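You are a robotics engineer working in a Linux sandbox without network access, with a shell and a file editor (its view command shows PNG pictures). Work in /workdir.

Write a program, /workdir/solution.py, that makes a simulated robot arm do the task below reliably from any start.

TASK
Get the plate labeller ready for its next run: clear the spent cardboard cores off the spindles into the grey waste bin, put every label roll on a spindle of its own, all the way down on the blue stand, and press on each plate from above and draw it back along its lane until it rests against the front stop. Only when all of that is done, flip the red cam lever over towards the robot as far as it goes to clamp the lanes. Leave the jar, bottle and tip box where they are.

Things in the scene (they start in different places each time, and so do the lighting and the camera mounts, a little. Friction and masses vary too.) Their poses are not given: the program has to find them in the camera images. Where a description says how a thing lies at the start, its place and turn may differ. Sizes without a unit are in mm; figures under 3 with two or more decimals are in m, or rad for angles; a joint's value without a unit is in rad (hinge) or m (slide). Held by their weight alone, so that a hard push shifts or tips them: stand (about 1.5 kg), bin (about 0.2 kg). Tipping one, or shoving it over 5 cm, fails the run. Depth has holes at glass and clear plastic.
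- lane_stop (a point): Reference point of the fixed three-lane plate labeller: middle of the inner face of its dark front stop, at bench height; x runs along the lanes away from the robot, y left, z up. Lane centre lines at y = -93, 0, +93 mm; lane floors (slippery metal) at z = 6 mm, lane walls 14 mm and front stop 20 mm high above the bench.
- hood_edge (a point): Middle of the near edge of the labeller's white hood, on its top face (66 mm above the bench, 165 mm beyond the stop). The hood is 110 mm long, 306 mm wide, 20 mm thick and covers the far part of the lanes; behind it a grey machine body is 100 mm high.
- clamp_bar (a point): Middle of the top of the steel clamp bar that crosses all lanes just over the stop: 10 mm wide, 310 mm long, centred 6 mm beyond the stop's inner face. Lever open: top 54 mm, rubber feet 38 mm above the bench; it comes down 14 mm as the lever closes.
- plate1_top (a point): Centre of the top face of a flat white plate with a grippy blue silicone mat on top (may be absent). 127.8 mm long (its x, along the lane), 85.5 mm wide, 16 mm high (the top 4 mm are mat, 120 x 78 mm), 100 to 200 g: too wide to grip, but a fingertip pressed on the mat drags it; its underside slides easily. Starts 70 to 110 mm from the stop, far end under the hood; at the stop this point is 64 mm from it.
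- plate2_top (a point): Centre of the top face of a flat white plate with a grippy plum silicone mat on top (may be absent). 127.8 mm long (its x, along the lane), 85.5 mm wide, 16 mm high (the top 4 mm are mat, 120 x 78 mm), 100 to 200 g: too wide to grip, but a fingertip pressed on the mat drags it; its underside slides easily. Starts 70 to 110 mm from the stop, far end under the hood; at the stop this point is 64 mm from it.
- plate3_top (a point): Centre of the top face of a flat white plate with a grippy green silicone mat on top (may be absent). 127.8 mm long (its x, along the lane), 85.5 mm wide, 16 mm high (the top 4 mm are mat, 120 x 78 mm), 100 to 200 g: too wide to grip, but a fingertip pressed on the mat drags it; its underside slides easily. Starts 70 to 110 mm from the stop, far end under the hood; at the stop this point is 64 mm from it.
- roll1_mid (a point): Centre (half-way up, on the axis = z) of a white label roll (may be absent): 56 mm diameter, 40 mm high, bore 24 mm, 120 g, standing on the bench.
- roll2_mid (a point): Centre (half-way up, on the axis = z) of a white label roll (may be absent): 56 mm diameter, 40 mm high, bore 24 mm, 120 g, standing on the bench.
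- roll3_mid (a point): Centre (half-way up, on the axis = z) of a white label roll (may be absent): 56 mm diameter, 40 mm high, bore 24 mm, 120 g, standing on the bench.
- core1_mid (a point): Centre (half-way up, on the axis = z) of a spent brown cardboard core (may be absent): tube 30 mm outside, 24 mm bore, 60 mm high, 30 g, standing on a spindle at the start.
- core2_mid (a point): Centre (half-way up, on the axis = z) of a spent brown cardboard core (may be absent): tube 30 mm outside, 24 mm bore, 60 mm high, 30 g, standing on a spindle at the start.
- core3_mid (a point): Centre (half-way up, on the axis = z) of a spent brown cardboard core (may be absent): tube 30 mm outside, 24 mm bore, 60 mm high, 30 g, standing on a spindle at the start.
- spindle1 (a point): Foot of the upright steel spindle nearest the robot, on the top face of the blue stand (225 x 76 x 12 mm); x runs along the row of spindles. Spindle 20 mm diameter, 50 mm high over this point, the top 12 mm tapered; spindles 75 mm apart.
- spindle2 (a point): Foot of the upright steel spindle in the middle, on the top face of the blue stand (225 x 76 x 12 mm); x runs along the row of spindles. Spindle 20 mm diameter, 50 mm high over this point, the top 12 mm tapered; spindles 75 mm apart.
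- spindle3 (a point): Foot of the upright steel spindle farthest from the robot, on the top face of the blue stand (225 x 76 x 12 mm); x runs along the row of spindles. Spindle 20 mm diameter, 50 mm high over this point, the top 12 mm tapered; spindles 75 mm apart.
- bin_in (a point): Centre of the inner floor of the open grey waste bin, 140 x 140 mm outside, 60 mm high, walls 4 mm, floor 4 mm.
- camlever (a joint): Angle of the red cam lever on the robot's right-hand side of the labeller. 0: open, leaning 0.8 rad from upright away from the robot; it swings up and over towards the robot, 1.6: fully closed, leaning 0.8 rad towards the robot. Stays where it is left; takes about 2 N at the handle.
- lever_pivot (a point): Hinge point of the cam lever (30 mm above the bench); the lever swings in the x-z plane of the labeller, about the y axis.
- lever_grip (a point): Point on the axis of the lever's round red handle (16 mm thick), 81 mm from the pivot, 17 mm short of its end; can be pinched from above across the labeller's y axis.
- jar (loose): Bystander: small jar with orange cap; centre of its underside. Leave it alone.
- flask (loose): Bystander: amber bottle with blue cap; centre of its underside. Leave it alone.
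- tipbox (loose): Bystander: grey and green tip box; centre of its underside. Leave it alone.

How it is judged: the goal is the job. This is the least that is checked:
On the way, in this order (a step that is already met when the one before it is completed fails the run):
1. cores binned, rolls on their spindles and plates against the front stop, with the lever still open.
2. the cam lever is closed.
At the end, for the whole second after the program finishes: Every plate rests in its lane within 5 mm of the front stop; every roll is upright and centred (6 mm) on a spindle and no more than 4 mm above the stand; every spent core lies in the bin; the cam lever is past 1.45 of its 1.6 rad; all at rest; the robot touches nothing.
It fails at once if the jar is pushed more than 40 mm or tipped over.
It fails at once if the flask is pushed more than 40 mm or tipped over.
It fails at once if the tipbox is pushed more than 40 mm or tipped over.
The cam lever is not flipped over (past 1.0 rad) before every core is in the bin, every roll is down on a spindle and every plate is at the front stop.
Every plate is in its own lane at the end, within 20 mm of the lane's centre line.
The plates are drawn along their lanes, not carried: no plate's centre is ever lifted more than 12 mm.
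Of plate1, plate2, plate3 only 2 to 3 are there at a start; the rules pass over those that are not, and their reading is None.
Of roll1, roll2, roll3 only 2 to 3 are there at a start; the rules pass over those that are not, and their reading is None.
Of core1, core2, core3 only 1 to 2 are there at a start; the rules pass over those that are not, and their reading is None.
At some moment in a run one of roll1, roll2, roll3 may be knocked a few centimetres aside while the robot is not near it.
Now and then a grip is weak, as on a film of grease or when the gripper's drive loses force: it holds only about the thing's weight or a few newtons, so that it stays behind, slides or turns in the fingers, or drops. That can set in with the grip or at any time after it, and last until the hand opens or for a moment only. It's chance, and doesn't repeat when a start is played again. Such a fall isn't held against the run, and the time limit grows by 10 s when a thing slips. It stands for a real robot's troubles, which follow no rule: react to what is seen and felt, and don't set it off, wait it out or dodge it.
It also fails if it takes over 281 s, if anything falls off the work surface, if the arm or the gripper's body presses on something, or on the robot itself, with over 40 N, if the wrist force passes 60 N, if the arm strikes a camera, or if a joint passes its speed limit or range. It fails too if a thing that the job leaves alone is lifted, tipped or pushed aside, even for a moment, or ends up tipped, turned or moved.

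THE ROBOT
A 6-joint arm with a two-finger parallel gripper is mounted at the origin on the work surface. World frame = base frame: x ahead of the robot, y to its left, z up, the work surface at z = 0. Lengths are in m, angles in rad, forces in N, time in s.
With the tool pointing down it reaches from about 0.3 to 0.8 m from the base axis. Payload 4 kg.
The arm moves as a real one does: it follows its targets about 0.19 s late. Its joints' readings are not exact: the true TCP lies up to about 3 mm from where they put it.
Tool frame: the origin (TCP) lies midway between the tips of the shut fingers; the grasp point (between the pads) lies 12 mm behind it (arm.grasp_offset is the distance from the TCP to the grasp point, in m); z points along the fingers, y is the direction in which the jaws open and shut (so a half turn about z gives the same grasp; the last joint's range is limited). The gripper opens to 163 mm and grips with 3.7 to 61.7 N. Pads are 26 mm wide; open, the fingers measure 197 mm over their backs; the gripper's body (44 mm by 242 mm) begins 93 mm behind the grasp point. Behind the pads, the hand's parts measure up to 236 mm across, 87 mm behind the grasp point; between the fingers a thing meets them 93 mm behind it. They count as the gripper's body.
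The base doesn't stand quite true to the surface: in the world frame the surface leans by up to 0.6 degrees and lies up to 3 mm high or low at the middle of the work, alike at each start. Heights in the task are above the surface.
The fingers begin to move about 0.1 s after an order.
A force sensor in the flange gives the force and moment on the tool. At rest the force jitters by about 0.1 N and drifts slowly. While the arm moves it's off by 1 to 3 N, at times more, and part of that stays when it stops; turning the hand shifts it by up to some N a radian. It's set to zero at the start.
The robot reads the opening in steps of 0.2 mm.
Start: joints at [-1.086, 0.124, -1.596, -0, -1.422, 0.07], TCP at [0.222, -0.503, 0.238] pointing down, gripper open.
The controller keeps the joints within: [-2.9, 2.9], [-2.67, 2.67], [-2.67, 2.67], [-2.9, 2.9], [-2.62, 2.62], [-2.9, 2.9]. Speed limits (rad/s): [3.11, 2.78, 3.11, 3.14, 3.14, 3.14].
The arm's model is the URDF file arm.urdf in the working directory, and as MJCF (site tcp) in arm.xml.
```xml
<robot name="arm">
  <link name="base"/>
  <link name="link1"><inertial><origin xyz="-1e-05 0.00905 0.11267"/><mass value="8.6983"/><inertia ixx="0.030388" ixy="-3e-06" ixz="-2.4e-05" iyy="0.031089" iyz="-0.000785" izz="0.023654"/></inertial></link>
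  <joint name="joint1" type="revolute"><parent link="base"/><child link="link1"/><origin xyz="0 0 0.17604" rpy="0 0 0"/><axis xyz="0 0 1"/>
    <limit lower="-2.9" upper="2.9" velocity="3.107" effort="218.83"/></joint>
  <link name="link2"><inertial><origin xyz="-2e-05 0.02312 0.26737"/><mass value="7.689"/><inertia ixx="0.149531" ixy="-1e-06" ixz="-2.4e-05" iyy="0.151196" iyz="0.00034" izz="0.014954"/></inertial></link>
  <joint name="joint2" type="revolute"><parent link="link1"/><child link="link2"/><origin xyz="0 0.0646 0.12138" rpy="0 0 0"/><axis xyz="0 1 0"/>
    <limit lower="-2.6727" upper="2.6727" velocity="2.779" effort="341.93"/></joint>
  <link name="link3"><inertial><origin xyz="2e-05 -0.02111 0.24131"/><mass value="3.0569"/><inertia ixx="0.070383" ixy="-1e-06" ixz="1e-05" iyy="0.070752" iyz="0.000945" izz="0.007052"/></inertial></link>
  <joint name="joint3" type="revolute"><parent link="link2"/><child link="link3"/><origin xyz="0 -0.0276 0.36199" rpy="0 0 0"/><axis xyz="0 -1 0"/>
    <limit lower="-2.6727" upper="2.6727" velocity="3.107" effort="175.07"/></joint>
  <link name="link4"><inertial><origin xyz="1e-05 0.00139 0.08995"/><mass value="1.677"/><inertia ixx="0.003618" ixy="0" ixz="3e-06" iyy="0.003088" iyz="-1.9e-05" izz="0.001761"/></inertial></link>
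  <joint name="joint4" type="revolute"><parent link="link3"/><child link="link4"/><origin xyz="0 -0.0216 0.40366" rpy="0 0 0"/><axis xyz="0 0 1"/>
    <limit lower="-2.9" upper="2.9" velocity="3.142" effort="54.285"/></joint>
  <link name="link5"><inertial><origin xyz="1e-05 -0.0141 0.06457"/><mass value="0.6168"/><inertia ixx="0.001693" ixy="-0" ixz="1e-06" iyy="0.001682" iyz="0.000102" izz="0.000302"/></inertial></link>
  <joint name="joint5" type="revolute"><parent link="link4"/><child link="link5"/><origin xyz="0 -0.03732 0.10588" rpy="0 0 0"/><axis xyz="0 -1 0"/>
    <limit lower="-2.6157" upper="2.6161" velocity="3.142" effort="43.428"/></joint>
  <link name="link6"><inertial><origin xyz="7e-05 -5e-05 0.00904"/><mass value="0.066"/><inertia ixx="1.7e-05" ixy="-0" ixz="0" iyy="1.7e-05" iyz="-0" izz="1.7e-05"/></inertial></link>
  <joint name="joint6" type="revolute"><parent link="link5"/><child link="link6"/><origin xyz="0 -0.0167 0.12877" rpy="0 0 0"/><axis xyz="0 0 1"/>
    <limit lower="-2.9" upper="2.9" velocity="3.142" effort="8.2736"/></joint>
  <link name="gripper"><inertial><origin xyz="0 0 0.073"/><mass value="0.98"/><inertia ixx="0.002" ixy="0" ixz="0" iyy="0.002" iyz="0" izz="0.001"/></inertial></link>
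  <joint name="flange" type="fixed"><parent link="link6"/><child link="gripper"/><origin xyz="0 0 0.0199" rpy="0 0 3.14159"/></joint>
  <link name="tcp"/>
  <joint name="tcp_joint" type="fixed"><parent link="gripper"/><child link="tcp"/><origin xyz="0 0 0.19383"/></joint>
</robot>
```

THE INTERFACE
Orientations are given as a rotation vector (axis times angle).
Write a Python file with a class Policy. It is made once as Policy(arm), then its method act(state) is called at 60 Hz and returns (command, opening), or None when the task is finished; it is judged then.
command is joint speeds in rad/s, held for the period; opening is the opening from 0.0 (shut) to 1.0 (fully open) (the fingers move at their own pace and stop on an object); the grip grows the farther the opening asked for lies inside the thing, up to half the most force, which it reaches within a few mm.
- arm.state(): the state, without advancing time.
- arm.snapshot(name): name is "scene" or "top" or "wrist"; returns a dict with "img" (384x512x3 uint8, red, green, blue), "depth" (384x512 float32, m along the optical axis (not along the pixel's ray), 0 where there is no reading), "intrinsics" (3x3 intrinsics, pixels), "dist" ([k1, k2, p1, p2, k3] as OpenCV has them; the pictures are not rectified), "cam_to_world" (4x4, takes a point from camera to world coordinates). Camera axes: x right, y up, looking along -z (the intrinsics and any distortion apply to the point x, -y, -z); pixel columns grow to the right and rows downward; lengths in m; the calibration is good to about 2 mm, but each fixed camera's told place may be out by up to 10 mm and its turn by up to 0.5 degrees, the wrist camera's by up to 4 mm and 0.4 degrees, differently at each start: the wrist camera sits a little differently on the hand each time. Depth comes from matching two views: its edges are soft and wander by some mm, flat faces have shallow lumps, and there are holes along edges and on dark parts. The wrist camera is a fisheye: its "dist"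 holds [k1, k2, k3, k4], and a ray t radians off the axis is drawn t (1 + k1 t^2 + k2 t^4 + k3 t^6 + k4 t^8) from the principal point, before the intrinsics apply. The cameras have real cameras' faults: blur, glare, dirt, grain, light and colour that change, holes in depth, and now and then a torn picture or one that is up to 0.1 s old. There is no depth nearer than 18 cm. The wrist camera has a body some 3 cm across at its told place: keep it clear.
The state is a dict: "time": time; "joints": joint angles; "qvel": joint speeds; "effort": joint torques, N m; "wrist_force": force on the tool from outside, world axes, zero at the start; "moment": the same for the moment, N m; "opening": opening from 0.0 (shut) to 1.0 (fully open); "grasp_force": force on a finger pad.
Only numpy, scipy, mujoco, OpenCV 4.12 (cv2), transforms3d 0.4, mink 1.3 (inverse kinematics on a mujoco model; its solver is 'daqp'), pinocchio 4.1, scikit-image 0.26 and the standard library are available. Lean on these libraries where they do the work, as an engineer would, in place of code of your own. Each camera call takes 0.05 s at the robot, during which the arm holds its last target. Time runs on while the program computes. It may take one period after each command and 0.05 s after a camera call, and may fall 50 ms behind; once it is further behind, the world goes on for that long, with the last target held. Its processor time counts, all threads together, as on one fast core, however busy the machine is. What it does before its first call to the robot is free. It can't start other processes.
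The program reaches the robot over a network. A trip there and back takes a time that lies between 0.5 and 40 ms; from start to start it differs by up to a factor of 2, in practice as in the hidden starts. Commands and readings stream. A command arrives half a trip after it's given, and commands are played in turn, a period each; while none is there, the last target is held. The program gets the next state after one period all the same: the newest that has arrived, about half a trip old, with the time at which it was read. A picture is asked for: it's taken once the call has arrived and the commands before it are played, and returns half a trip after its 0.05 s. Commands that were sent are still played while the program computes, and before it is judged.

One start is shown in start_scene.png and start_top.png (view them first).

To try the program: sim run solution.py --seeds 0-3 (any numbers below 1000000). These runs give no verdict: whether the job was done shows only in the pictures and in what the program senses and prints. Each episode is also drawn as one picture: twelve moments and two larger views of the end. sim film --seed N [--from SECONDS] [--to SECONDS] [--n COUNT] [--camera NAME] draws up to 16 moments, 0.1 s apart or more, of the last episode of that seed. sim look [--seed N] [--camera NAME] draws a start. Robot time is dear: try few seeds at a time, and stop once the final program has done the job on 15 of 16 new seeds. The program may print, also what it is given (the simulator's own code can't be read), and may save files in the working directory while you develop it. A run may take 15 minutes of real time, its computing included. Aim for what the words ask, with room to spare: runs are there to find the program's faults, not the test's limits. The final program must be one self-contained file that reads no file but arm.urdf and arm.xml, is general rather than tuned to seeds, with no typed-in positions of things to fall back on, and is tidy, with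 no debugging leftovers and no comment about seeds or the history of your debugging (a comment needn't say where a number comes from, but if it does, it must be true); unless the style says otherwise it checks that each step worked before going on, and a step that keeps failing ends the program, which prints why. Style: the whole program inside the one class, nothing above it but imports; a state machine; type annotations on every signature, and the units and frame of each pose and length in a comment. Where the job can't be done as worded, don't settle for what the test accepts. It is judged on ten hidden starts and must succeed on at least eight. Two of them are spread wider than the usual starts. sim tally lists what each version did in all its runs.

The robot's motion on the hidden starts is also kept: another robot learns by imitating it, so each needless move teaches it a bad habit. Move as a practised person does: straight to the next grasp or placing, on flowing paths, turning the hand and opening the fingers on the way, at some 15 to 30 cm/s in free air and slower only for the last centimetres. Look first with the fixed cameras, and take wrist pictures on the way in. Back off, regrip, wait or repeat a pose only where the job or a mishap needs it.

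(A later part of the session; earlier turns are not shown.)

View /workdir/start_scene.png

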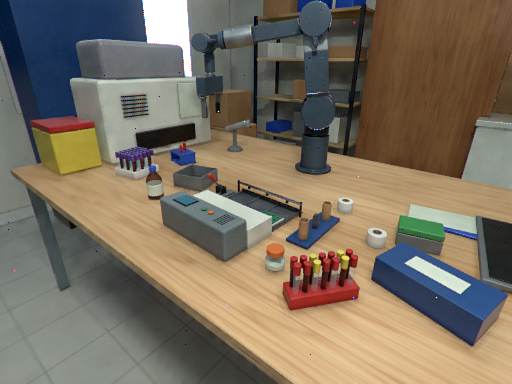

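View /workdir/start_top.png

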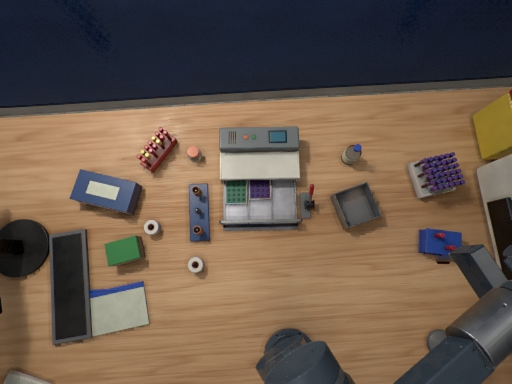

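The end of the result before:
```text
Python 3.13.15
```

```bash
cd /workdir && cat > dev/a.py <<'E'
from off import *
for f in ['data/r6679944.pkl','data/r7190159.pkl','old/r4417571.pkl','old/r4254423.pkl','old/r3602256.pkl','old/r3603686.pkl']:
    d=load(f); p=Policy(Arm()); S=d['shots']
    t=time.process_time(); sh=replay(p,S[1]); print(f,p._read_scene(sh),p.spindles,len(p.loose),p.plates,p.unseen.mean().round(2),'%.2f'%(time.process_time()-t))
    p.lead[:2]=(0.5,0.3); print('  free',p._free_spot(0.16,0.12),p._free_spot(0.08))
    p.labeller.place=d['things']['labeller']
    for s in S:
        if '_draw_plate' in s['tag'] and s['drift'][0]<0.0015:
            sh=replay(p,s); print('   ',s['tag'],[None if (g:=p._plate_gap(sh,l)) is None else round(g,4) for l in p.LANES])
    L=d['log']; H=np.array([l[2] for l in L]); C=np.array([l[1] for l in L]); 
    still=[i for i in range(45,len(L)) if np.ptp(C[i-45:i],axis=0).max()<1e-6]
    if still: print('  static err',np.percentile(np.linalg.norm((H-C)[still]*(1,1,1,.1,.1),axis=1),(10,50,90)))
E
python dev/a.py
```

```text
data/r6679944.pkl None [None, 'core', None] 3 {0.093: 0.07350000000000007, 0.0: 0.1075000000000001, -0.093: 0.07175000000000006} 0.01 0.70
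  free [0.3075 0.0475] [0.3925 0.3225]
    71.8 _draw_plate [0.0725, None, None]
    75.0 _draw_plate [0.0005, None, None]
    83.4 _draw_plate [0.0015, -0.0002, None]
    87.2 _draw_plate [None, 0.0005, 0.0008]
  static err [0.0011 0.0015 0.0023]
data/r7190159.pkl None ['core', None, 'core'] 3 {0.093: 0.07550000000000007, 0.0: 0.1090000000000001, -0.093: 0.08675000000000008} 0.01 0.67
  free [0.3175 0.1575] [0.4275 0.2375]
    65.8 _draw_plate [0.0723, None, None]
    69.0 _draw_plate [-0.0002, None, None]
    77.5 _draw_plate [0.0015, 0.002, None]
    85.8 _draw_plate [None, 0.001, 0.001]
  static err [0.0012 0.0018 0.0025]
old/r4417571.pkl None ['core', 'core', None] 2 {0.0: 0.1110000000000001, -0.093: 0.07900000000000007} 0.01 0.60
  free [0.3125 0.0325] [0.4025 0.2975]
    36.5 _draw_plate [None, 0.1038, 0.0723]
    37.1 _draw_plate [None, None, 0.073]
    37.5 _draw_plate [None, None, 0.071]
    45.2 _draw_plate [None, -0.0002, 0.0733]
    49.0 _draw_plate [None, 0.0, -0.0015]
  static err [0.0011 0.0012 0.0019]
old/r4254423.pkl None [None, 'core', 'core'] 3 {0.093: 0.09375000000000008, 0.0: 0.08750000000000008, -0.093: 0.09150000000000008} 0.01 0.75
  free [0.2875 0.1425] [0.4075 0.3025]
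    51.2 _draw_plate [None, 0.0825, 0.0858]
    51.5 _draw_plate [None, 0.084, 0.086]
    54.6 _draw_plate [-0.002, 0.084, 0.0875]
    58.5 _draw_plate [-0.0015, -0.002, 0.0873]
    62.5 _draw_plate [-0.001, -0.0012, -0.0015]
  static err [0.0011 0.0013 0.0018]
old/r3602256.pkl None ['core', None, 'core'] 2 {0.093: 0.07025000000000006, 0.0: 0.07500000000000007, -0.093: 0.10000000000000009} 0.01 0.62
  free [0.2925 0.1425] [0.4025 0.2925]
    68.7 _draw_plate [None, 0.0663, 0.0948]
    71.9 _draw_plate [-0.002, 0.0673, 0.0955]
    75.6 _draw_plate [-0.0015, -0.0015, 0.0963]
    79.7 _draw_plate [-0.0007, -0.001, -0.0015]
  static err [0.0011 0.0013 0.0018]
old/r3603686.pkl None ['core', None, 'core'] 2 {0.093: 0.07850000000000007, 0.0: 0.07250000000000006, -0.093: 0.1067500000000001} 0.01 0.68
  free [0.3625 0.1125] [0.4575 0.1975]
    59.6 _draw_plate [None, 0.0703, 0.102]
    62.8 _draw_plate [-0.001, 0.0725, 0.1033]
    66.5 _draw_plate [0.0, 0.0005, 0.104]
    70.5 _draw_plate [0.0008, 0.0013, 0.0003]
  static err [0.0011 0.0012 0.0019]
```

```bash
cd /workdir && sed -i 's/within: float = 0.0015/within: float = 0.003/; s/_settle(8.0, 0.004)/_settle(8.0, 0.005)/; s/_settle(self.BUMP, 0.006)/_settle(self.BUMP, 0.007)/' solution.py && mv data/r* old/ && time sim run dev/wrap.py --seeds 14-15; ls data
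```

```text
seed 14: ran (51.32 s, 0.41 s of it while the program computed)
  peaks (forces smoothed over 0.04 s; joint_speed as a share of its limit): {'wrist_N': 29.8, 'joint_speed': 0.3}
  printed:
    data/r7568
    5.6 s: lost hold of a core
    data/r7568 lean -0.815 ['roll', 'roll', None] 2 plates left {}
seed 15: ran (56.27 s, 0.51 s of it while the program computed)
  peaks (forces smoothed over 0.04 s; joint_speed as a share of its limit): {'wrist_N': 21.68, 'joint_speed': 0.45}
  printed:
    data/r8908983
    30.6 s: lost hold of a roll
    data/r8908983 lean -0.803 ['roll', 'roll', 'roll'] 2 plates left {}
seed 14 drawn, picture: /workdir/pics/film_28_14.png
seed 15 drawn, picture: /workdir/pics/film_28_15.png
2 run
p1.pkl
r7568.pkl
r7568.txt
r8908983.pkl
r8908983.txt
s0.pkl
s1.pkl
s2.pkl
s3.pkl
s4.pkl
s5.pkl
s6.pkl
s7.pkl

real	5m10.226s
user	0m0.088s
sys	0m0.019s
```

View /workdir/pics/film_28_14.png

```bash
cd /workdir && python dev/plot.py data/r7568.pkl; grep -v "fit" data/r7568.txt | cut -c1-170; grep -v "match\|fit" data/r8908983.txt | cut -c1-170
```

View /workdir/pics/a.png

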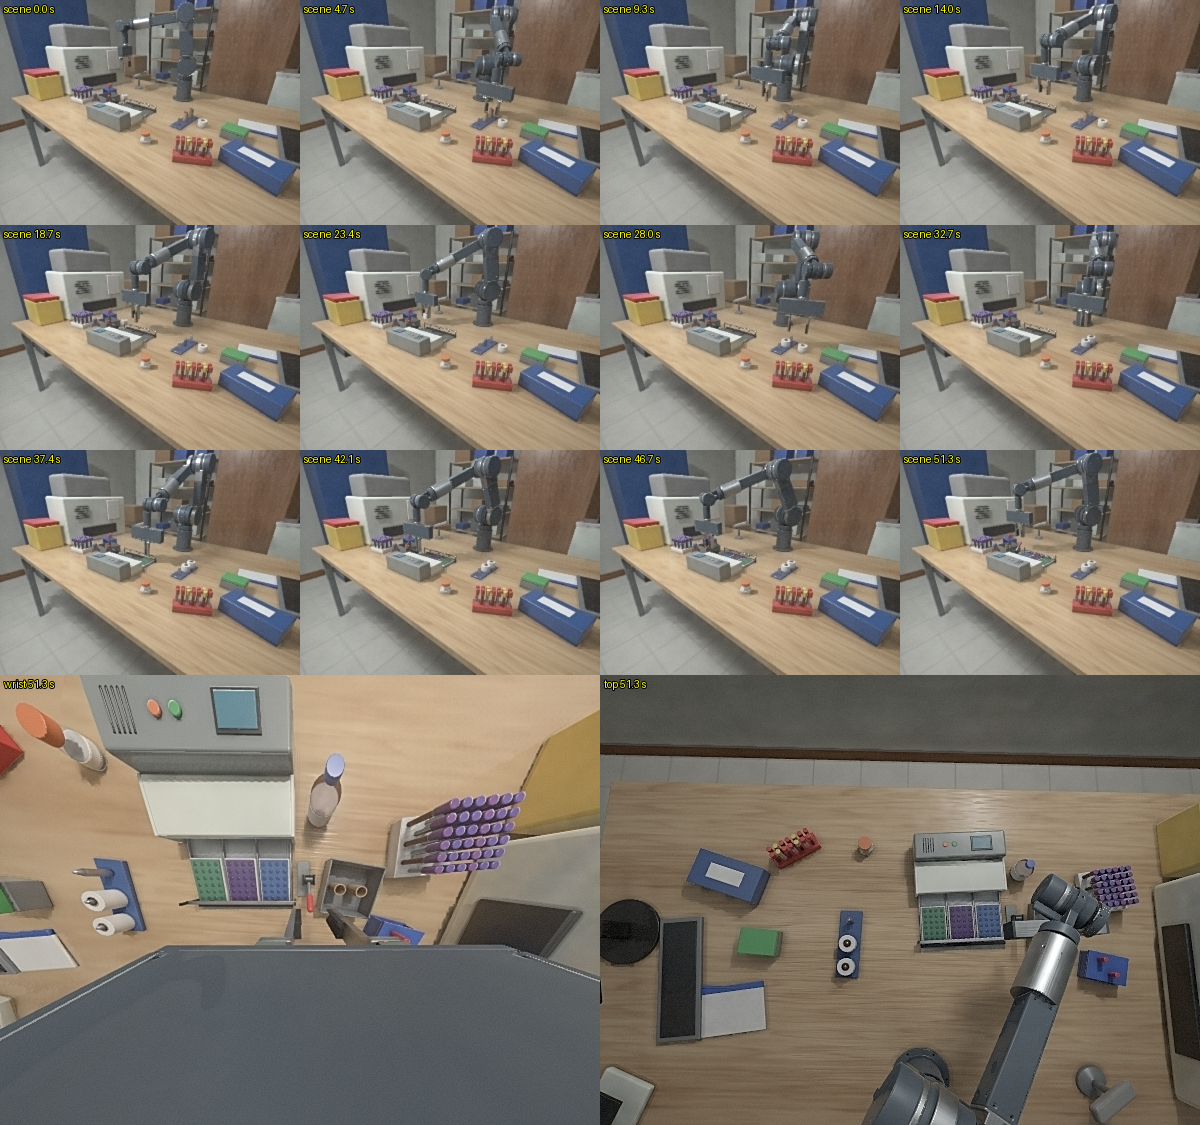

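```text
0.00 == _survey [] [] {} 0.0
0.00   shot 0 wrist hand [ 0.2216 -0.5033  0.2382 -1.156 ] drift [0. 0. 0. 0.]
0.00   shot 1 top hand [ 0.2216 -0.5033  0.2382 -1.156 ] drift [0. 0. 0. 0.]
0.00      match ['labeller'] [ 0.4338 -0.1373  0.0001  0.0874] play [0.    0.006 0.    0.   ] 0.82 0.93
0.00      match ['labeller'] [ 0.4336 -0.1303  0.0001  0.0705] play [0.    0.003 0.    0.   ] 0.9 0.93
0.00      match ['stand'] [ 0.4215  0.2507  0.0019 -0.0467] play [0.024 0.012 0.    0.1  ] 0.7 0.86
0.00      match ['stand'] [ 0.4211  0.2529  0.0019 -0.0499] play [0.    0.    0.    0.025] 0.7 0.85
0.00      match ['bin'] [ 0.4975 -0.4233 -0.001  -0.0957] play [0.    0.006 0.    0.   ] 0.78 0.92
0.00      match ['bin'] [ 0.4978 -0.4234 -0.001  -0.0927] play [0. 0. 0. 0.] 0.78 0.9
0.00      match ['roll'] [ 0.3668 -0.3717 -0.0014  0.    ] play [0.002 0.    0.    0.   ] 0.87 0.91
0.00      match ['roll'] [0.3957 0.3589 0.0023 0.    ] play [0.    0.002 0.    0.   ] 0.86 0.9
0.00      gap 0.093 0.09550000000000008
0.00      gap 0.0 0.08900000000000008
0.00      gap -0.093 0.09525000000000008
0.00 == _pull_core ['core', 'core', None] [('roll', [0.367, -0.372]), ('roll', [0.396, 0.359])] {0.093: 0.0955, 0.0: 0.089, -0.093: 0.0953} 0.775397496610753
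2.73   shot 2 top hand [ 0.3033 -0.0191  0.1782 -0.4513] drift [0. 0. 0. 0.]
2.73      match ['roll'] [ 0.3672 -0.3717 -0.0015  0.    ] play [0.002 0.    0.    0.   ] 0.87 0.9
2.73      match ['roll'] [0.3965 0.3594 0.0022 0.    ] play [0. 0. 0. 0.] 0.87 0.91
3.31   shot 3 wrist hand [ 0.3234  0.1163  0.1584 -0.2518] drift [0.0024 0.0112 0.0014 0.0154]
3.31      match ['stand'] [ 0.4302  0.2425  0.0018 -0.0456] play [0.0015 0.0015 0.     0.02  ] 0.73 0.74
3.84   shot 4 wrist hand [ 0.3496  0.2339  0.1379 -0.0738] drift [0.0028 0.0072 0.0034 0.0106]
3.84      match ['stand'] [ 0.429   0.2445  0.0022 -0.0484] play [0.0015 0.0015 0.     0.    ] 0.82 0.82
4.11   shot 5 wrist hand [ 0.3564  0.25    0.1107 -0.0497] drift [0.001  0.0011 0.0042 0.0009]
4.11      match ['stand'] [ 0.4291  0.2449  0.0021 -0.0463] play [0.0015 0.     0.     0.02  ] 0.78 0.78
5.47 == _bin_core [None, 'core', None] [('roll', [0.375, -0.38]), ('roll', [0.404, 0.351])] {0.093: 0.0955, 0.0: 0.089, -0.093: 0.0953} 0.775397496610753
5.59 FAILED lost hold of a core
5.59 == _search [None, 'core', None] [('roll', [0.375, -0.38]), ('roll', [0.404, 0.351])] {0.093: 0.0955, 0.0: 0.089, -0.093: 0.0953} 0.775397496610753
6.08   shot 6 wrist hand [ 0.3613  0.2204  0.1253 -0.0481] drift [0.0002 0.0018 0.0004 0.0004]
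6.08      match ['stand'] [ 0.4295  0.2447  0.0021 -0.0428] play [0.0015 0.     0.     0.02  ] 0.8 0.81
6.08      find core None
6.08 == _pull_core ['core', 'core', None] [('roll', [0.375, -0.38]), ('roll', [0.404, 0.351])] {0.093: 0.0955, 0.0: 0.089, -0.093: 0.0953} 0.775397496610753
6.08   shot 7 wrist hand [ 0.3613  0.2204  0.1253 -0.0481] drift [0.0002 0.0018 0.0004 0.0004]
6.08      match ['stand'] [ 0.4299  0.2442  0.0021 -0.0486] play [0.0015 0.0015 0.     0.02  ] 0.81 0.81
6.62   shot 8 wrist hand [ 0.3573  0.2372  0.1311 -0.0477] drift [0.0005 0.0046 0.0006 0.0017]
6.62      match ['stand'] [ 0.4294  0.2446  0.002  -0.0487] play [0.0015 0.     0.     0.02  ] 0.8 0.8
6.89   shot 9 wrist hand [ 0.3565  0.249   0.1091 -0.0454] drift [0.0001 0.0002 0.0051 0.0004]
6.89      match ['stand'] [ 0.4294  0.2445  0.002  -0.0489] play [0.0015 0.     0.     0.02  ] 0.78 0.78
8.28 == _bin_core [None, 'core', None] [('roll', [0.375, -0.38]), ('roll', [0.404, 0.351])] {0.093: 0.0955, 0.0: 0.089, -0.093: 0.0953} 0.775397496610753
10.78   shot 10 wrist hand [ 0.476  -0.3183  0.1222 -0.045 ] drift [0.0023 0.0105 0.0001 0.    ]
10.78      match ['bin'] [ 0.4978 -0.435  -0.0006 -0.0988] play [0. 0. 0. 0.] 0.63 0.77
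11.82   shot 11 top hand [ 0.4998 -0.4595  0.0743 -0.0517] drift [0. 0. 0. 0.]
11.82      match ['roll'] [ 0.375  -0.379  -0.0013  0.    ] play [0.002 0.002 0.    0.   ] 0.85 0.9
11.82      match ['roll'] [0.4055 0.3501 0.0022 0.    ] play [0. 0. 0. 0.] 0.9 0.91
12.17   shot 12 wrist hand [ 0.4985 -0.4593  0.0723 -0.0525] drift [0.0009 0.0007 0.0004 0.    ]
12.17      inbin 0.3103057757644394
12.17 == _pull_core [None, 'core', None] [('roll', [0.375, -0.38]), ('roll', [0.404, 0.351])] {0.093: 0.0955, 0.0: 0.089, -0.093: 0.0953} 0.775397496610753
14.13   shot 13 top hand [ 0.4607 -0.0381  0.1379 -0.0535] drift [0. 0. 0. 0.]
14.13      match ['roll'] [ 0.3735 -0.3792 -0.0017  0.    ] play [0.    0.002 0.    0.   ] 0.86 0.9
14.13      match ['roll'] [0.4055 0.3506 0.0022 0.    ] play [0. 0. 0. 0.] 0.88 0.9
14.70   shot 14 wrist hand [ 0.4449  0.101   0.1398 -0.0522] drift [0.0012 0.0107 0.0003 0.0003]
14.70      match ['stand'] [ 0.4286  0.243   0.0018 -0.036 ] play [0.003 0.003 0.    0.06 ] 0.47 0.47
15.25   shot 15 wrist hand [ 0.4325  0.2268  0.1381 -0.0477] drift [0.0006 0.0071 0.002  0.0009]
15.25      match ['stand'] [ 0.4281  0.2452  0.0017 -0.0406] play [0.0015 0.0015 0.     0.02  ] 0.7 0.71
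15.52   shot 16 wrist hand [ 0.4321  0.244   0.1106 -0.0482] drift [0.0001 0.0006 0.0052 0.0004]
15.52      match ['stand'] [ 0.4276  0.2451  0.0017 -0.051 ] play [0.0015 0.0015 0.     0.02  ] 0.64 0.64
16.90 == _bin_core [None, None, None] [('roll', [0.375, -0.38]), ('roll', [0.404, 0.351])] {0.093: 0.0955, 0.0: 0.089, -0.093: 0.0953} 0.775397496610753
19.13   shot 17 wrist hand [ 0.4866 -0.2614  0.1231 -0.0448] drift [0.0012 0.0107 0.0001 0.    ]
19.13      match ['bin'] [ 0.4979 -0.4335 -0.001  -0.095 ] play [0.     0.0025 0.     0.    ] 0.5 0.57
20.17   shot 18 top hand [ 0.5017 -0.4038  0.0742 -0.0445] drift [0. 0. 0. 0.]
20.17      match ['roll'] [0.404  0.3505 0.0022 0.    ] play [0. 0. 0. 0.] 0.89 0.9
20.52   shot 19 wrist hand [ 0.5004 -0.4038  0.0725 -0.0453] drift [0.001  0.0006 0.0005 0.0001]
20.52      inbin 0.30141843971631205
20.52 == _pick [None, None, None] [('roll', [0.375, -0.38]), ('roll', [0.404, 0.351])] {0.093: 0.0955, 0.0: 0.089, -0.093: 0.0953} 0.775397496610753
20.88   shot 20 wrist hand [ 0.4968 -0.4049  0.1147 -0.0444] drift [0.0018 0.0004 0.0054 0.0003]
20.88      match ['roll'] [ 0.3699 -0.3836 -0.0009 -0.0463] play [0.0015 0.003  0.     0.    ] 0.16 0.17
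21.43   shot 21 wrist hand [ 0.3916 -0.3843  0.1087 -0.047 ] drift [0.0066 0.0012 0.0027 0.0006]
21.43      match ['roll'] [ 0.3676 -0.3828 -0.0021 -0.0463] play [0.     0.0015 0.     0.    ] 0.89 0.9
21.69   shot 22 wrist hand [ 0.3778 -0.3824  0.079  -0.0461] drift [0.0004 0.0002 0.0056 0.0005]
21.69      match ['roll'] [ 0.3673 -0.383  -0.002  -0.0463] play [0.     0.0015 0.     0.    ] 0.89 0.9
22.88 == _mount_roll [None, None, None] [('roll', [0.404, 0.351])] {0.093: 0.0955, 0.0: 0.089, -0.093: 0.0953} 0.775397496610753
24.59   shot 23 top hand [ 0.4053 -0.0363  0.1012 -0.0508] drift [0. 0. 0. 0.]
24.59      match ['roll'] [0.4035 0.3499 0.002  0.    ] play [0. 0. 0. 0.] 0.89 0.9
25.24   shot 24 wrist hand [ 0.4192  0.1243  0.108  -0.0501] drift [0.0011 0.0107 0.0005 0.0001]
25.24      match ['stand'] [ 0.4272  0.2437  0.0021 -0.0414] play [0.003  0.0015 0.     0.02  ] 0.6 0.6
26.69   shot 25 top hand [ 0.4279  0.2444  0.0311 -0.0455] drift [0. 0. 0. 0.]
27.27   shot 26 wrist hand [ 0.4273  0.2441  0.0626 -0.0455] drift [0.0009 0.0006 0.0076 0.    ]
27.27      match ['stand'] [ 0.4263  0.2449  0.0019 -0.0416] play [0.0015 0.     0.     0.02  ] 0.62 0.62
27.27 == _pick [None, 'roll', None] [('roll', [0.404, 0.351])] {0.093: 0.0955, 0.0: 0.089, -0.093: 0.0953} 0.775397496610753
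27.59   shot 27 wrist hand [ 0.4275  0.2483  0.1078 -0.0218] drift [0.0009 0.0024 0.0047 0.0119]
27.59      match ['roll'] [ 0.4067  0.3512  0.0025 -0.0446] play [0.0015 0.0015 0.     0.    ] 0.36 0.36
28.18   shot 28 wrist hand [0.4086 0.3384 0.1114 0.5017] drift [0.0026 0.0075 0.0027 0.0319]
28.18      match ['roll'] [ 0.4045  0.353   0.0024 -0.0446] play [0.     0.0015 0.     0.    ] 0.89 0.9
28.45   shot 29 wrist hand [0.408  0.3526 0.0844 0.5771] drift [0.0005 0.0008 0.0048 0.003 ]
28.45      match ['roll'] [ 0.4044  0.3533  0.0025 -0.0446] play [0.0015 0.     0.     0.    ] 0.89 0.9
29.60 == _mount_roll [None, 'roll', None] [] {0.093: 0.0955, 0.0: 0.089, -0.093: 0.0953} 0.775397496610753
30.03   shot 30 wrist hand [0.3984 0.3426 0.0817 0.4893] drift [0.0033 0.0055 0.0073 0.0289]
30.03      match ['stand'] [ 0.4247  0.247   0.0016 -0.0527] play [0.003 0.003 0.    0.04 ] 0.39 0.39
31.50   shot 31 top hand [ 0.3518  0.2481  0.0312 -0.0448] drift [0. 0. 0. 0.]
32.08   shot 32 wrist hand [ 0.351   0.2474  0.0622 -0.0448] drift [0.0006 0.0006 0.0072 0.    ]
32.08      match ['stand'] [ 0.4254  0.2444  0.002  -0.0484] play [0.0015 0.0015 0.     0.02  ] 0.65 0.66
32.08 == _draw_plate ['roll', 'roll', None] [] {0.093: 0.0955, 0.0: 0.089, -0.093: 0.0953} 0.775397496610753
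33.28   shot 33 wrist hand [0.4849 0.0769 0.1273 0.0239] drift [0.0067 0.0087 0.0001 0.0034]
33.28      match ['labeller'] [ 0.4345 -0.135  -0.001   0.0405] play [0.0025 0.0075 0.     0.03  ] 0.47 0.48
33.83   shot 34 wrist hand [ 0.561  -0.0242  0.1234  0.0519] drift [0.0036 0.0058 0.0023 0.    ]
33.83      match ['labeller'] [ 0.4359 -0.1318 -0.001   0.0535] play [0.0025 0.01   0.     0.015 ] 0.39 0.4
34.10   shot 35 wrist hand [ 0.5717 -0.0359  0.0969  0.0568] drift [0.0012 0.0002 0.0043 0.0009]
34.10      match ['labeller'] [ 0.4366 -0.1295 -0.0006  0.0532] play [0.0025 0.01   0.     0.03  ] 0.32 0.32
34.10      gap 0.093 None
34.10      gap 0.0 0.08425000000000007
34.10      gap -0.093 0.09075000000000008
37.29   shot 36 wrist hand [ 0.4695 -0.0404  0.0394  0.0562] drift [0.001  0.     0.0064 0.    ]
37.29      match ['labeller'] [ 0.4367 -0.1267 -0.0007  0.0719] play [0.0025 0.03   0.     0.03  ] 0.13 0.14
37.29      gap 0.093 -0.002249999999999995
37.29      gap 0.0 0.08575000000000008
37.29      gap -0.093 0.09300000000000008
37.29 == _draw_plate ['roll', 'roll', None] [] {0.0: 0.0858, -0.093: 0.093} 0.775397496610753
41.14   shot 37 wrist hand [ 0.4775 -0.1342  0.039   0.0568] drift [0.0009 0.0002 0.0064 0.    ]
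41.14      match ['labeller'] [ 0.4366 -0.1199 -0.0003  0.0663] play [0.     0.0275 0.     0.015 ] 0.16 0.17
41.14      gap 0.093 -0.0014999999999999944
41.14      gap 0.0 -0.0017499999999999946
41.14      gap -0.093 0.09300000000000008
41.14 == _draw_plate ['roll', 'roll', None] [] {-0.093: 0.093} 0.775397496610753
44.99   shot 38 wrist hand [ 0.4796 -0.2277  0.0382  0.0575] drift [0.0008 0.0003 0.0064 0.    ]
44.99      match ['labeller'] [ 0.4376 -0.1385 -0.0003  0.0445] play [0.005  0.0225 0.     0.045 ] 0.15 0.16
44.99      gap 0.093 -0.0007499999999999937
44.99      gap 0.0 -0.000999999999999994
44.99      gap -0.093 -0.0014999999999999944
44.99 == _close_lever ['roll', 'roll', None] [] {} 0.775397496610753
45.42   shot 39 wrist hand [ 0.4953 -0.2396  0.1058  0.058 ] drift [0.0045 0.0039 0.0066 0.0001]
45.42      lever True [ 0.5207 -0.3261 -0.0008  0.0562] 0.7761303643092009
45.96   shot 40 wrist hand [ 0.5705 -0.3126  0.1566  0.0553] drift [0.0048 0.005  0.0009 0.0004]
45.96      lever True [ 0.5206 -0.3261 -0.0015  0.0562] 0.7486941842939956
46.16   shot 41 wrist hand [ 0.5765 -0.3212  0.1423  0.0553] drift [0.0007 0.0007 0.0036 0.0003]
46.16      lever True [ 0.5196 -0.3263 -0.0015  0.0562] 0.7595619473736043
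49.91   shot 42 wrist hand [ 0.4586 -0.3321  0.1363  0.0572] drift [0.0002 0.0002 0.0017 0.0001]
49.91      lever True [ 0.519  -0.3267 -0.0014  0.0562] -0.8150041357070018
0.00 == _survey [] [] {} 0.0
0.00   shot 0 wrist hand [ 0.2216 -0.5033  0.2382 -1.156 ] drift [0. 0. 0. 0.]
0.00   shot 1 top hand [ 0.2216 -0.5033  0.2382 -1.156 ] drift [0. 0. 0. 0.]
0.00      gap 0.093 0.09100000000000008
0.00      gap 0.0 0.08850000000000008
0.00      gap -0.093 0.09375000000000008
0.00 == _pull_core ['core', 'core', None] [('roll', [0.389, -0.283]), ('roll', [0.493, 0.341]), ('roll', [0.349, 0.374])] {0.093: 0.091, 0.0: 0.0885, -0.093: 0.0938} 0.51
2.40   shot 2 top hand [ 0.3636 -0.1428  0.1806 -0.4351] drift [0. 0. 0. 0.]
2.97   shot 3 wrist hand [ 0.4114 -0.0148  0.1582 -0.1785] drift [0.0049 0.0108 0.0015 0.0198]
3.51   shot 4 wrist hand [0.4587 0.097  0.1359 0.0427] drift [0.0038 0.0071 0.0033 0.0126]
3.77   shot 5 wrist hand [0.468  0.1119 0.1086 0.0702] drift [0.0012 0.0007 0.0043 0.0008]
5.14 == _bin_core [None, 'core', None] [('roll', [0.392, -0.289]), ('roll', [0.496, 0.335]), ('roll', [0.351, 0.368])] {0.093: 0.091, 0.0: 0.0885, -0.093: 0.0938} 0.51752
7.09   shot 6 wrist hand [ 0.4669 -0.3204  0.1212  0.0707] drift [0.     0.0108 0.0001 0.    ]
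8.11   shot 7 top hand [ 0.4634 -0.4634  0.0731  0.0516] drift [0. 0. 0. 0.]
8.46   shot 8 wrist hand [ 0.4622 -0.4634  0.071   0.0506] drift [0.0008 0.0007 0.0005 0.0001]
8.46      inbin 0.31712707182320443
8.46 == _pull_core [None, 'core', None] [('roll', [0.392, -0.289]), ('roll', [0.496, 0.335]), ('roll', [0.351, 0.368])] {0.093: 0.091, 0.0: 0.0885, -0.093: 0.0938} 0.5175
9.97   shot 9 top hand [ 0.5043 -0.1643  0.1346  0.0574] drift [0. 0. 0. 0.]
10.54   shot 10 wrist hand [ 0.5222 -0.0257  0.1371  0.0619] drift [0.001  0.0107 0.0002 0.0004]
11.09   shot 11 wrist hand [0.5388 0.0996 0.1362 0.069 ] drift [0.0007 0.007  0.0019 0.001 ]
11.36   shot 12 wrist hand [0.5428 0.1157 0.1086 0.0681] drift [0.0002 0.0005 0.0052 0.0005]
12.72 == _bin_core [None, None, None] [('roll', [0.392, -0.289]), ('roll', [0.496, 0.335]), ('roll', [0.351, 0.368])] {0.093: 0.091, 0.0: 0.0885, -0.093: 0.0938} 0.517528
14.51   shot 13 wrist hand [ 0.4814 -0.2666  0.1218  0.0709] drift [0.0016 0.0107 0.0001 0.0001]
15.53   shot 14 top hand [ 0.4596 -0.4074  0.0728  0.076 ] drift [0. 0. 0. 0.]
15.88   shot 15 wrist hand [ 0.4584 -0.4074  0.0712  0.075 ] drift [0.0009 0.0007 0.0006 0.0001]
15.88      inbin 0.32395950506186727
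15.88 == _pick [None, None, None] [('roll', [0.392, -0.289]), ('roll', [0.496, 0.335]), ('roll', [0.351, 0.368])] {0.093: 0.091, 0.0: 0.0885, -0.093: 0.0938} 0.5175285877
16.27   shot 16 wrist hand [ 0.4556 -0.4031  0.1169  0.0407] drift [0.0019 0.0031 0.0045 0.0121]
16.82   shot 17 wrist hand [ 0.4004 -0.3053  0.1089 -0.2075] drift [0.0038 0.0065 0.0025 0.0142]
17.08   shot 18 wrist hand [ 0.3946 -0.2927  0.0793 -0.243 ] drift [0.0001 0.0005 0.0057 0.0015]
18.25 == _mount_roll [None, None, None] [('roll', [0.496, 0.335]), ('roll', [0.351, 0.368])] {0.093: 0.091, 0.0: 0.0885, -0.093: 0.0938} 0.5175285877128079
19.13   shot 19 top hand [ 0.4165 -0.1638  0.0828 -0.1457] drift [0. 0. 0. 0.]
19.78   shot 20 wrist hand [ 0.4437 -0.0058  0.0985 -0.0223] drift [0.0027 0.0109 0.0015 0.0083]
21.23   shot 21 top hand [0.4642 0.1116 0.0294 0.0704] drift [0. 0. 0. 0.]
21.82   shot 22 wrist hand [0.4636 0.1114 0.0608 0.0705] drift [0.001  0.0003 0.0074 0.    ]
21.82 == _pick ['roll', None, None] [('roll', [0.496, 0.335]), ('roll', [0.351, 0.368])] {0.093: 0.091, 0.0: 0.0885, -0.093: 0.0938} 0.5175285877128079
22.52   shot 23 wrist hand [0.4777 0.195  0.12   0.0704] drift [0.0013 0.0104 0.0006 0.0003]
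23.07   shot 24 wrist hand [0.4954 0.32   0.1098 0.0729] drift [0.0007 0.0067 0.0026 0.0006]
23.33   shot 25 wrist hand [0.499  0.3351 0.083  0.0702] drift [0.001  0.0009 0.0041 0.0007]
24.49 == _mount_roll ['roll', None, None] [('roll', [0.351, 0.368])] {0.093: 0.091, 0.0: 0.0885, -0.093: 0.0938} 0.5175285877128079
25.26   shot 26 wrist hand [0.519  0.2312 0.0912 0.0703] drift [0.002  0.0103 0.0023 0.0001]
26.71   shot 27 top hand [0.5378 0.1165 0.0295 0.0696] drift [0. 0. 0. 0.]
27.29   shot 28 wrist hand [0.5373 0.1163 0.0613 0.0696] drift [0.0011 0.0003 0.0078 0.    ]
27.29 == _pick ['roll', 'roll', None] [('roll', [0.351, 0.368])] {0.093: 0.091, 0.0: 0.0885, -0.093: 0.0938} 0.5175285877128079
28.32   shot 29 wrist hand [0.437  0.2551 0.1193 0.0683] drift [0.0064 0.0086 0.0003 0.    ]
28.88   shot 30 wrist hand [0.3609 0.3548 0.1101 0.072 ] drift [0.0041 0.0058 0.0024 0.0009]
29.14   shot 31 wrist hand [0.3536 0.369  0.0821 0.0695] drift [0.0004 0.0003 0.0056 0.0007]
30.29 == _mount_roll ['roll', 'roll', None] [] {0.093: 0.091, 0.0: 0.0885, -0.093: 0.0938} 0.5175285877128079
30.57 FAILED lost hold of a roll
30.57 == _search ['roll', 'roll', None] [] {0.093: 0.091, 0.0: 0.0885, -0.093: 0.0938} 0.5175285877128079
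31.21   shot 32 wrist hand [0.4006 0.3276 0.1136 0.0707] drift [0.0002 0.0001 0.0022 0.0005]
31.21      fallen True roll [0.353  0.3733] [0.3495 0.3699 0.0026 0.5377] lean 0.00 base 0.000
31.21      find roll None
31.21 == _pick ['roll', 'roll', None] [('roll', [0.35, 0.37])] {0.093: 0.091, 0.0: 0.0885, -0.093: 0.0938} 0.5175285877128079
31.32   shot 33 wrist hand [0.4    0.3265 0.1149 0.0711] drift [0.0003 0.0004 0.     0.    ]
31.88   shot 34 wrist hand [0.3641 0.3615 0.111  0.0709] drift [0.0044 0.0048 0.0017 0.0015]
32.14   shot 35 wrist hand [0.3529 0.3703 0.0812 0.0709] drift [0.0003 0.0002 0.0055 0.0006]
33.33 == _mount_roll ['roll', 'roll', None] [] {0.093: 0.091, 0.0: 0.0885, -0.093: 0.0938} 0.5175285877128079
34.59   shot 36 wrist hand [0.5279 0.2056 0.1014 0.0725] drift [0.0077 0.0073 0.0013 0.    ]
36.05   shot 37 top hand [0.6128 0.1223 0.0298 0.0715] drift [0. 0. 0. 0.]
36.63   shot 38 wrist hand [0.6119 0.122  0.0611 0.0715] drift [0.0011 0.0003 0.0079 0.    ]
36.63 == _draw_plate ['roll', 'roll', 'roll'] [] {0.093: 0.091, 0.0: 0.0885, -0.093: 0.0938} 0.5175285877128079
37.18   shot 39 wrist hand [0.6287 0.0793 0.1246 0.0341] drift [0.0035 0.0096 0.0017 0.0084]
37.72   shot 40 wrist hand [ 0.6655 -0.0368  0.1228 -0.0697] drift [0.0021 0.0071 0.0022 0.0062]
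37.98   shot 41 wrist hand [ 0.671  -0.0497  0.0954 -0.0795] drift [0.0005 0.0001 0.0046 0.0002]
37.98      gap 0.093 None
37.98      gap 0.0 0.08325000000000007
37.98      gap -0.093 0.08950000000000008
41.10   shot 42 wrist hand [ 0.5732 -0.0436  0.0393 -0.0897] drift [0.0008 0.     0.0064 0.    ]
41.10      gap 0.093 -0.0007499999999999937
41.10      gap 0.0 0.08600000000000008
41.10      gap -0.093 0.08975000000000008
41.10 == _draw_plate ['roll', 'roll', 'roll'] [] {0.0: 0.086, -0.093: 0.0898} 0.5175285877128079
44.93   shot 43 wrist hand [ 0.5669 -0.134   0.039  -0.0848] drift [0.0008 0.0001 0.0064 0.    ]
44.93      gap 0.093 -0.0002499999999999933
44.93      gap 0.0 -0.000999999999999994
44.93      gap -0.093 0.09050000000000008
44.93 == _draw_plate ['roll', 'roll', 'roll'] [] {-0.093: 0.0905} 0.5175285877128079
49.48   shot 44 wrist hand [ 0.5571 -0.2266  0.0377  1.4855] drift [0.0006 0.0002 0.0062 0.0001]
49.48      gap 0.093 None
49.48      gap 0.0 -0.0004999999999999935
49.48      gap -0.093 -0.0007499999999999937
49.48 == _close_lever ['roll', 'roll', 'roll'] [] {} 0.5175285877128079
50.33   shot 45 wrist hand [ 0.5865 -0.2669  0.1327  0.8875] drift [0.0048 0.0061 0.0025 0.052 ]
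50.33      lever False [ 0.5865 -0.3301 -0.0012 -0.0852] 0.5175285877128079
51.10   shot 46 wrist hand [ 0.6254 -0.3284  0.1725  0.0011] drift [0.0034 0.0041 0.0004 0.0321]
51.10      lever True [ 0.5809 -0.3299 -0.0009 -0.0852] 0.5366194224285118
51.32   shot 47 wrist hand [ 0.6285 -0.3335  0.1564 -0.0725] drift [0.0011 0.001  0.0036 0.0058]
51.32      lever True [ 0.5801 -0.33   -0.0009 -0.0852] 0.5304665219974568
54.81   shot 48 wrist hand [ 0.5201 -0.3257  0.1368 -0.0863] drift [0.0002 0.0001 0.0021 0.    ]
54.81      lever True [ 0.5793 -0.3296 -0.001  -0.0852] -0.8026772261401379
```

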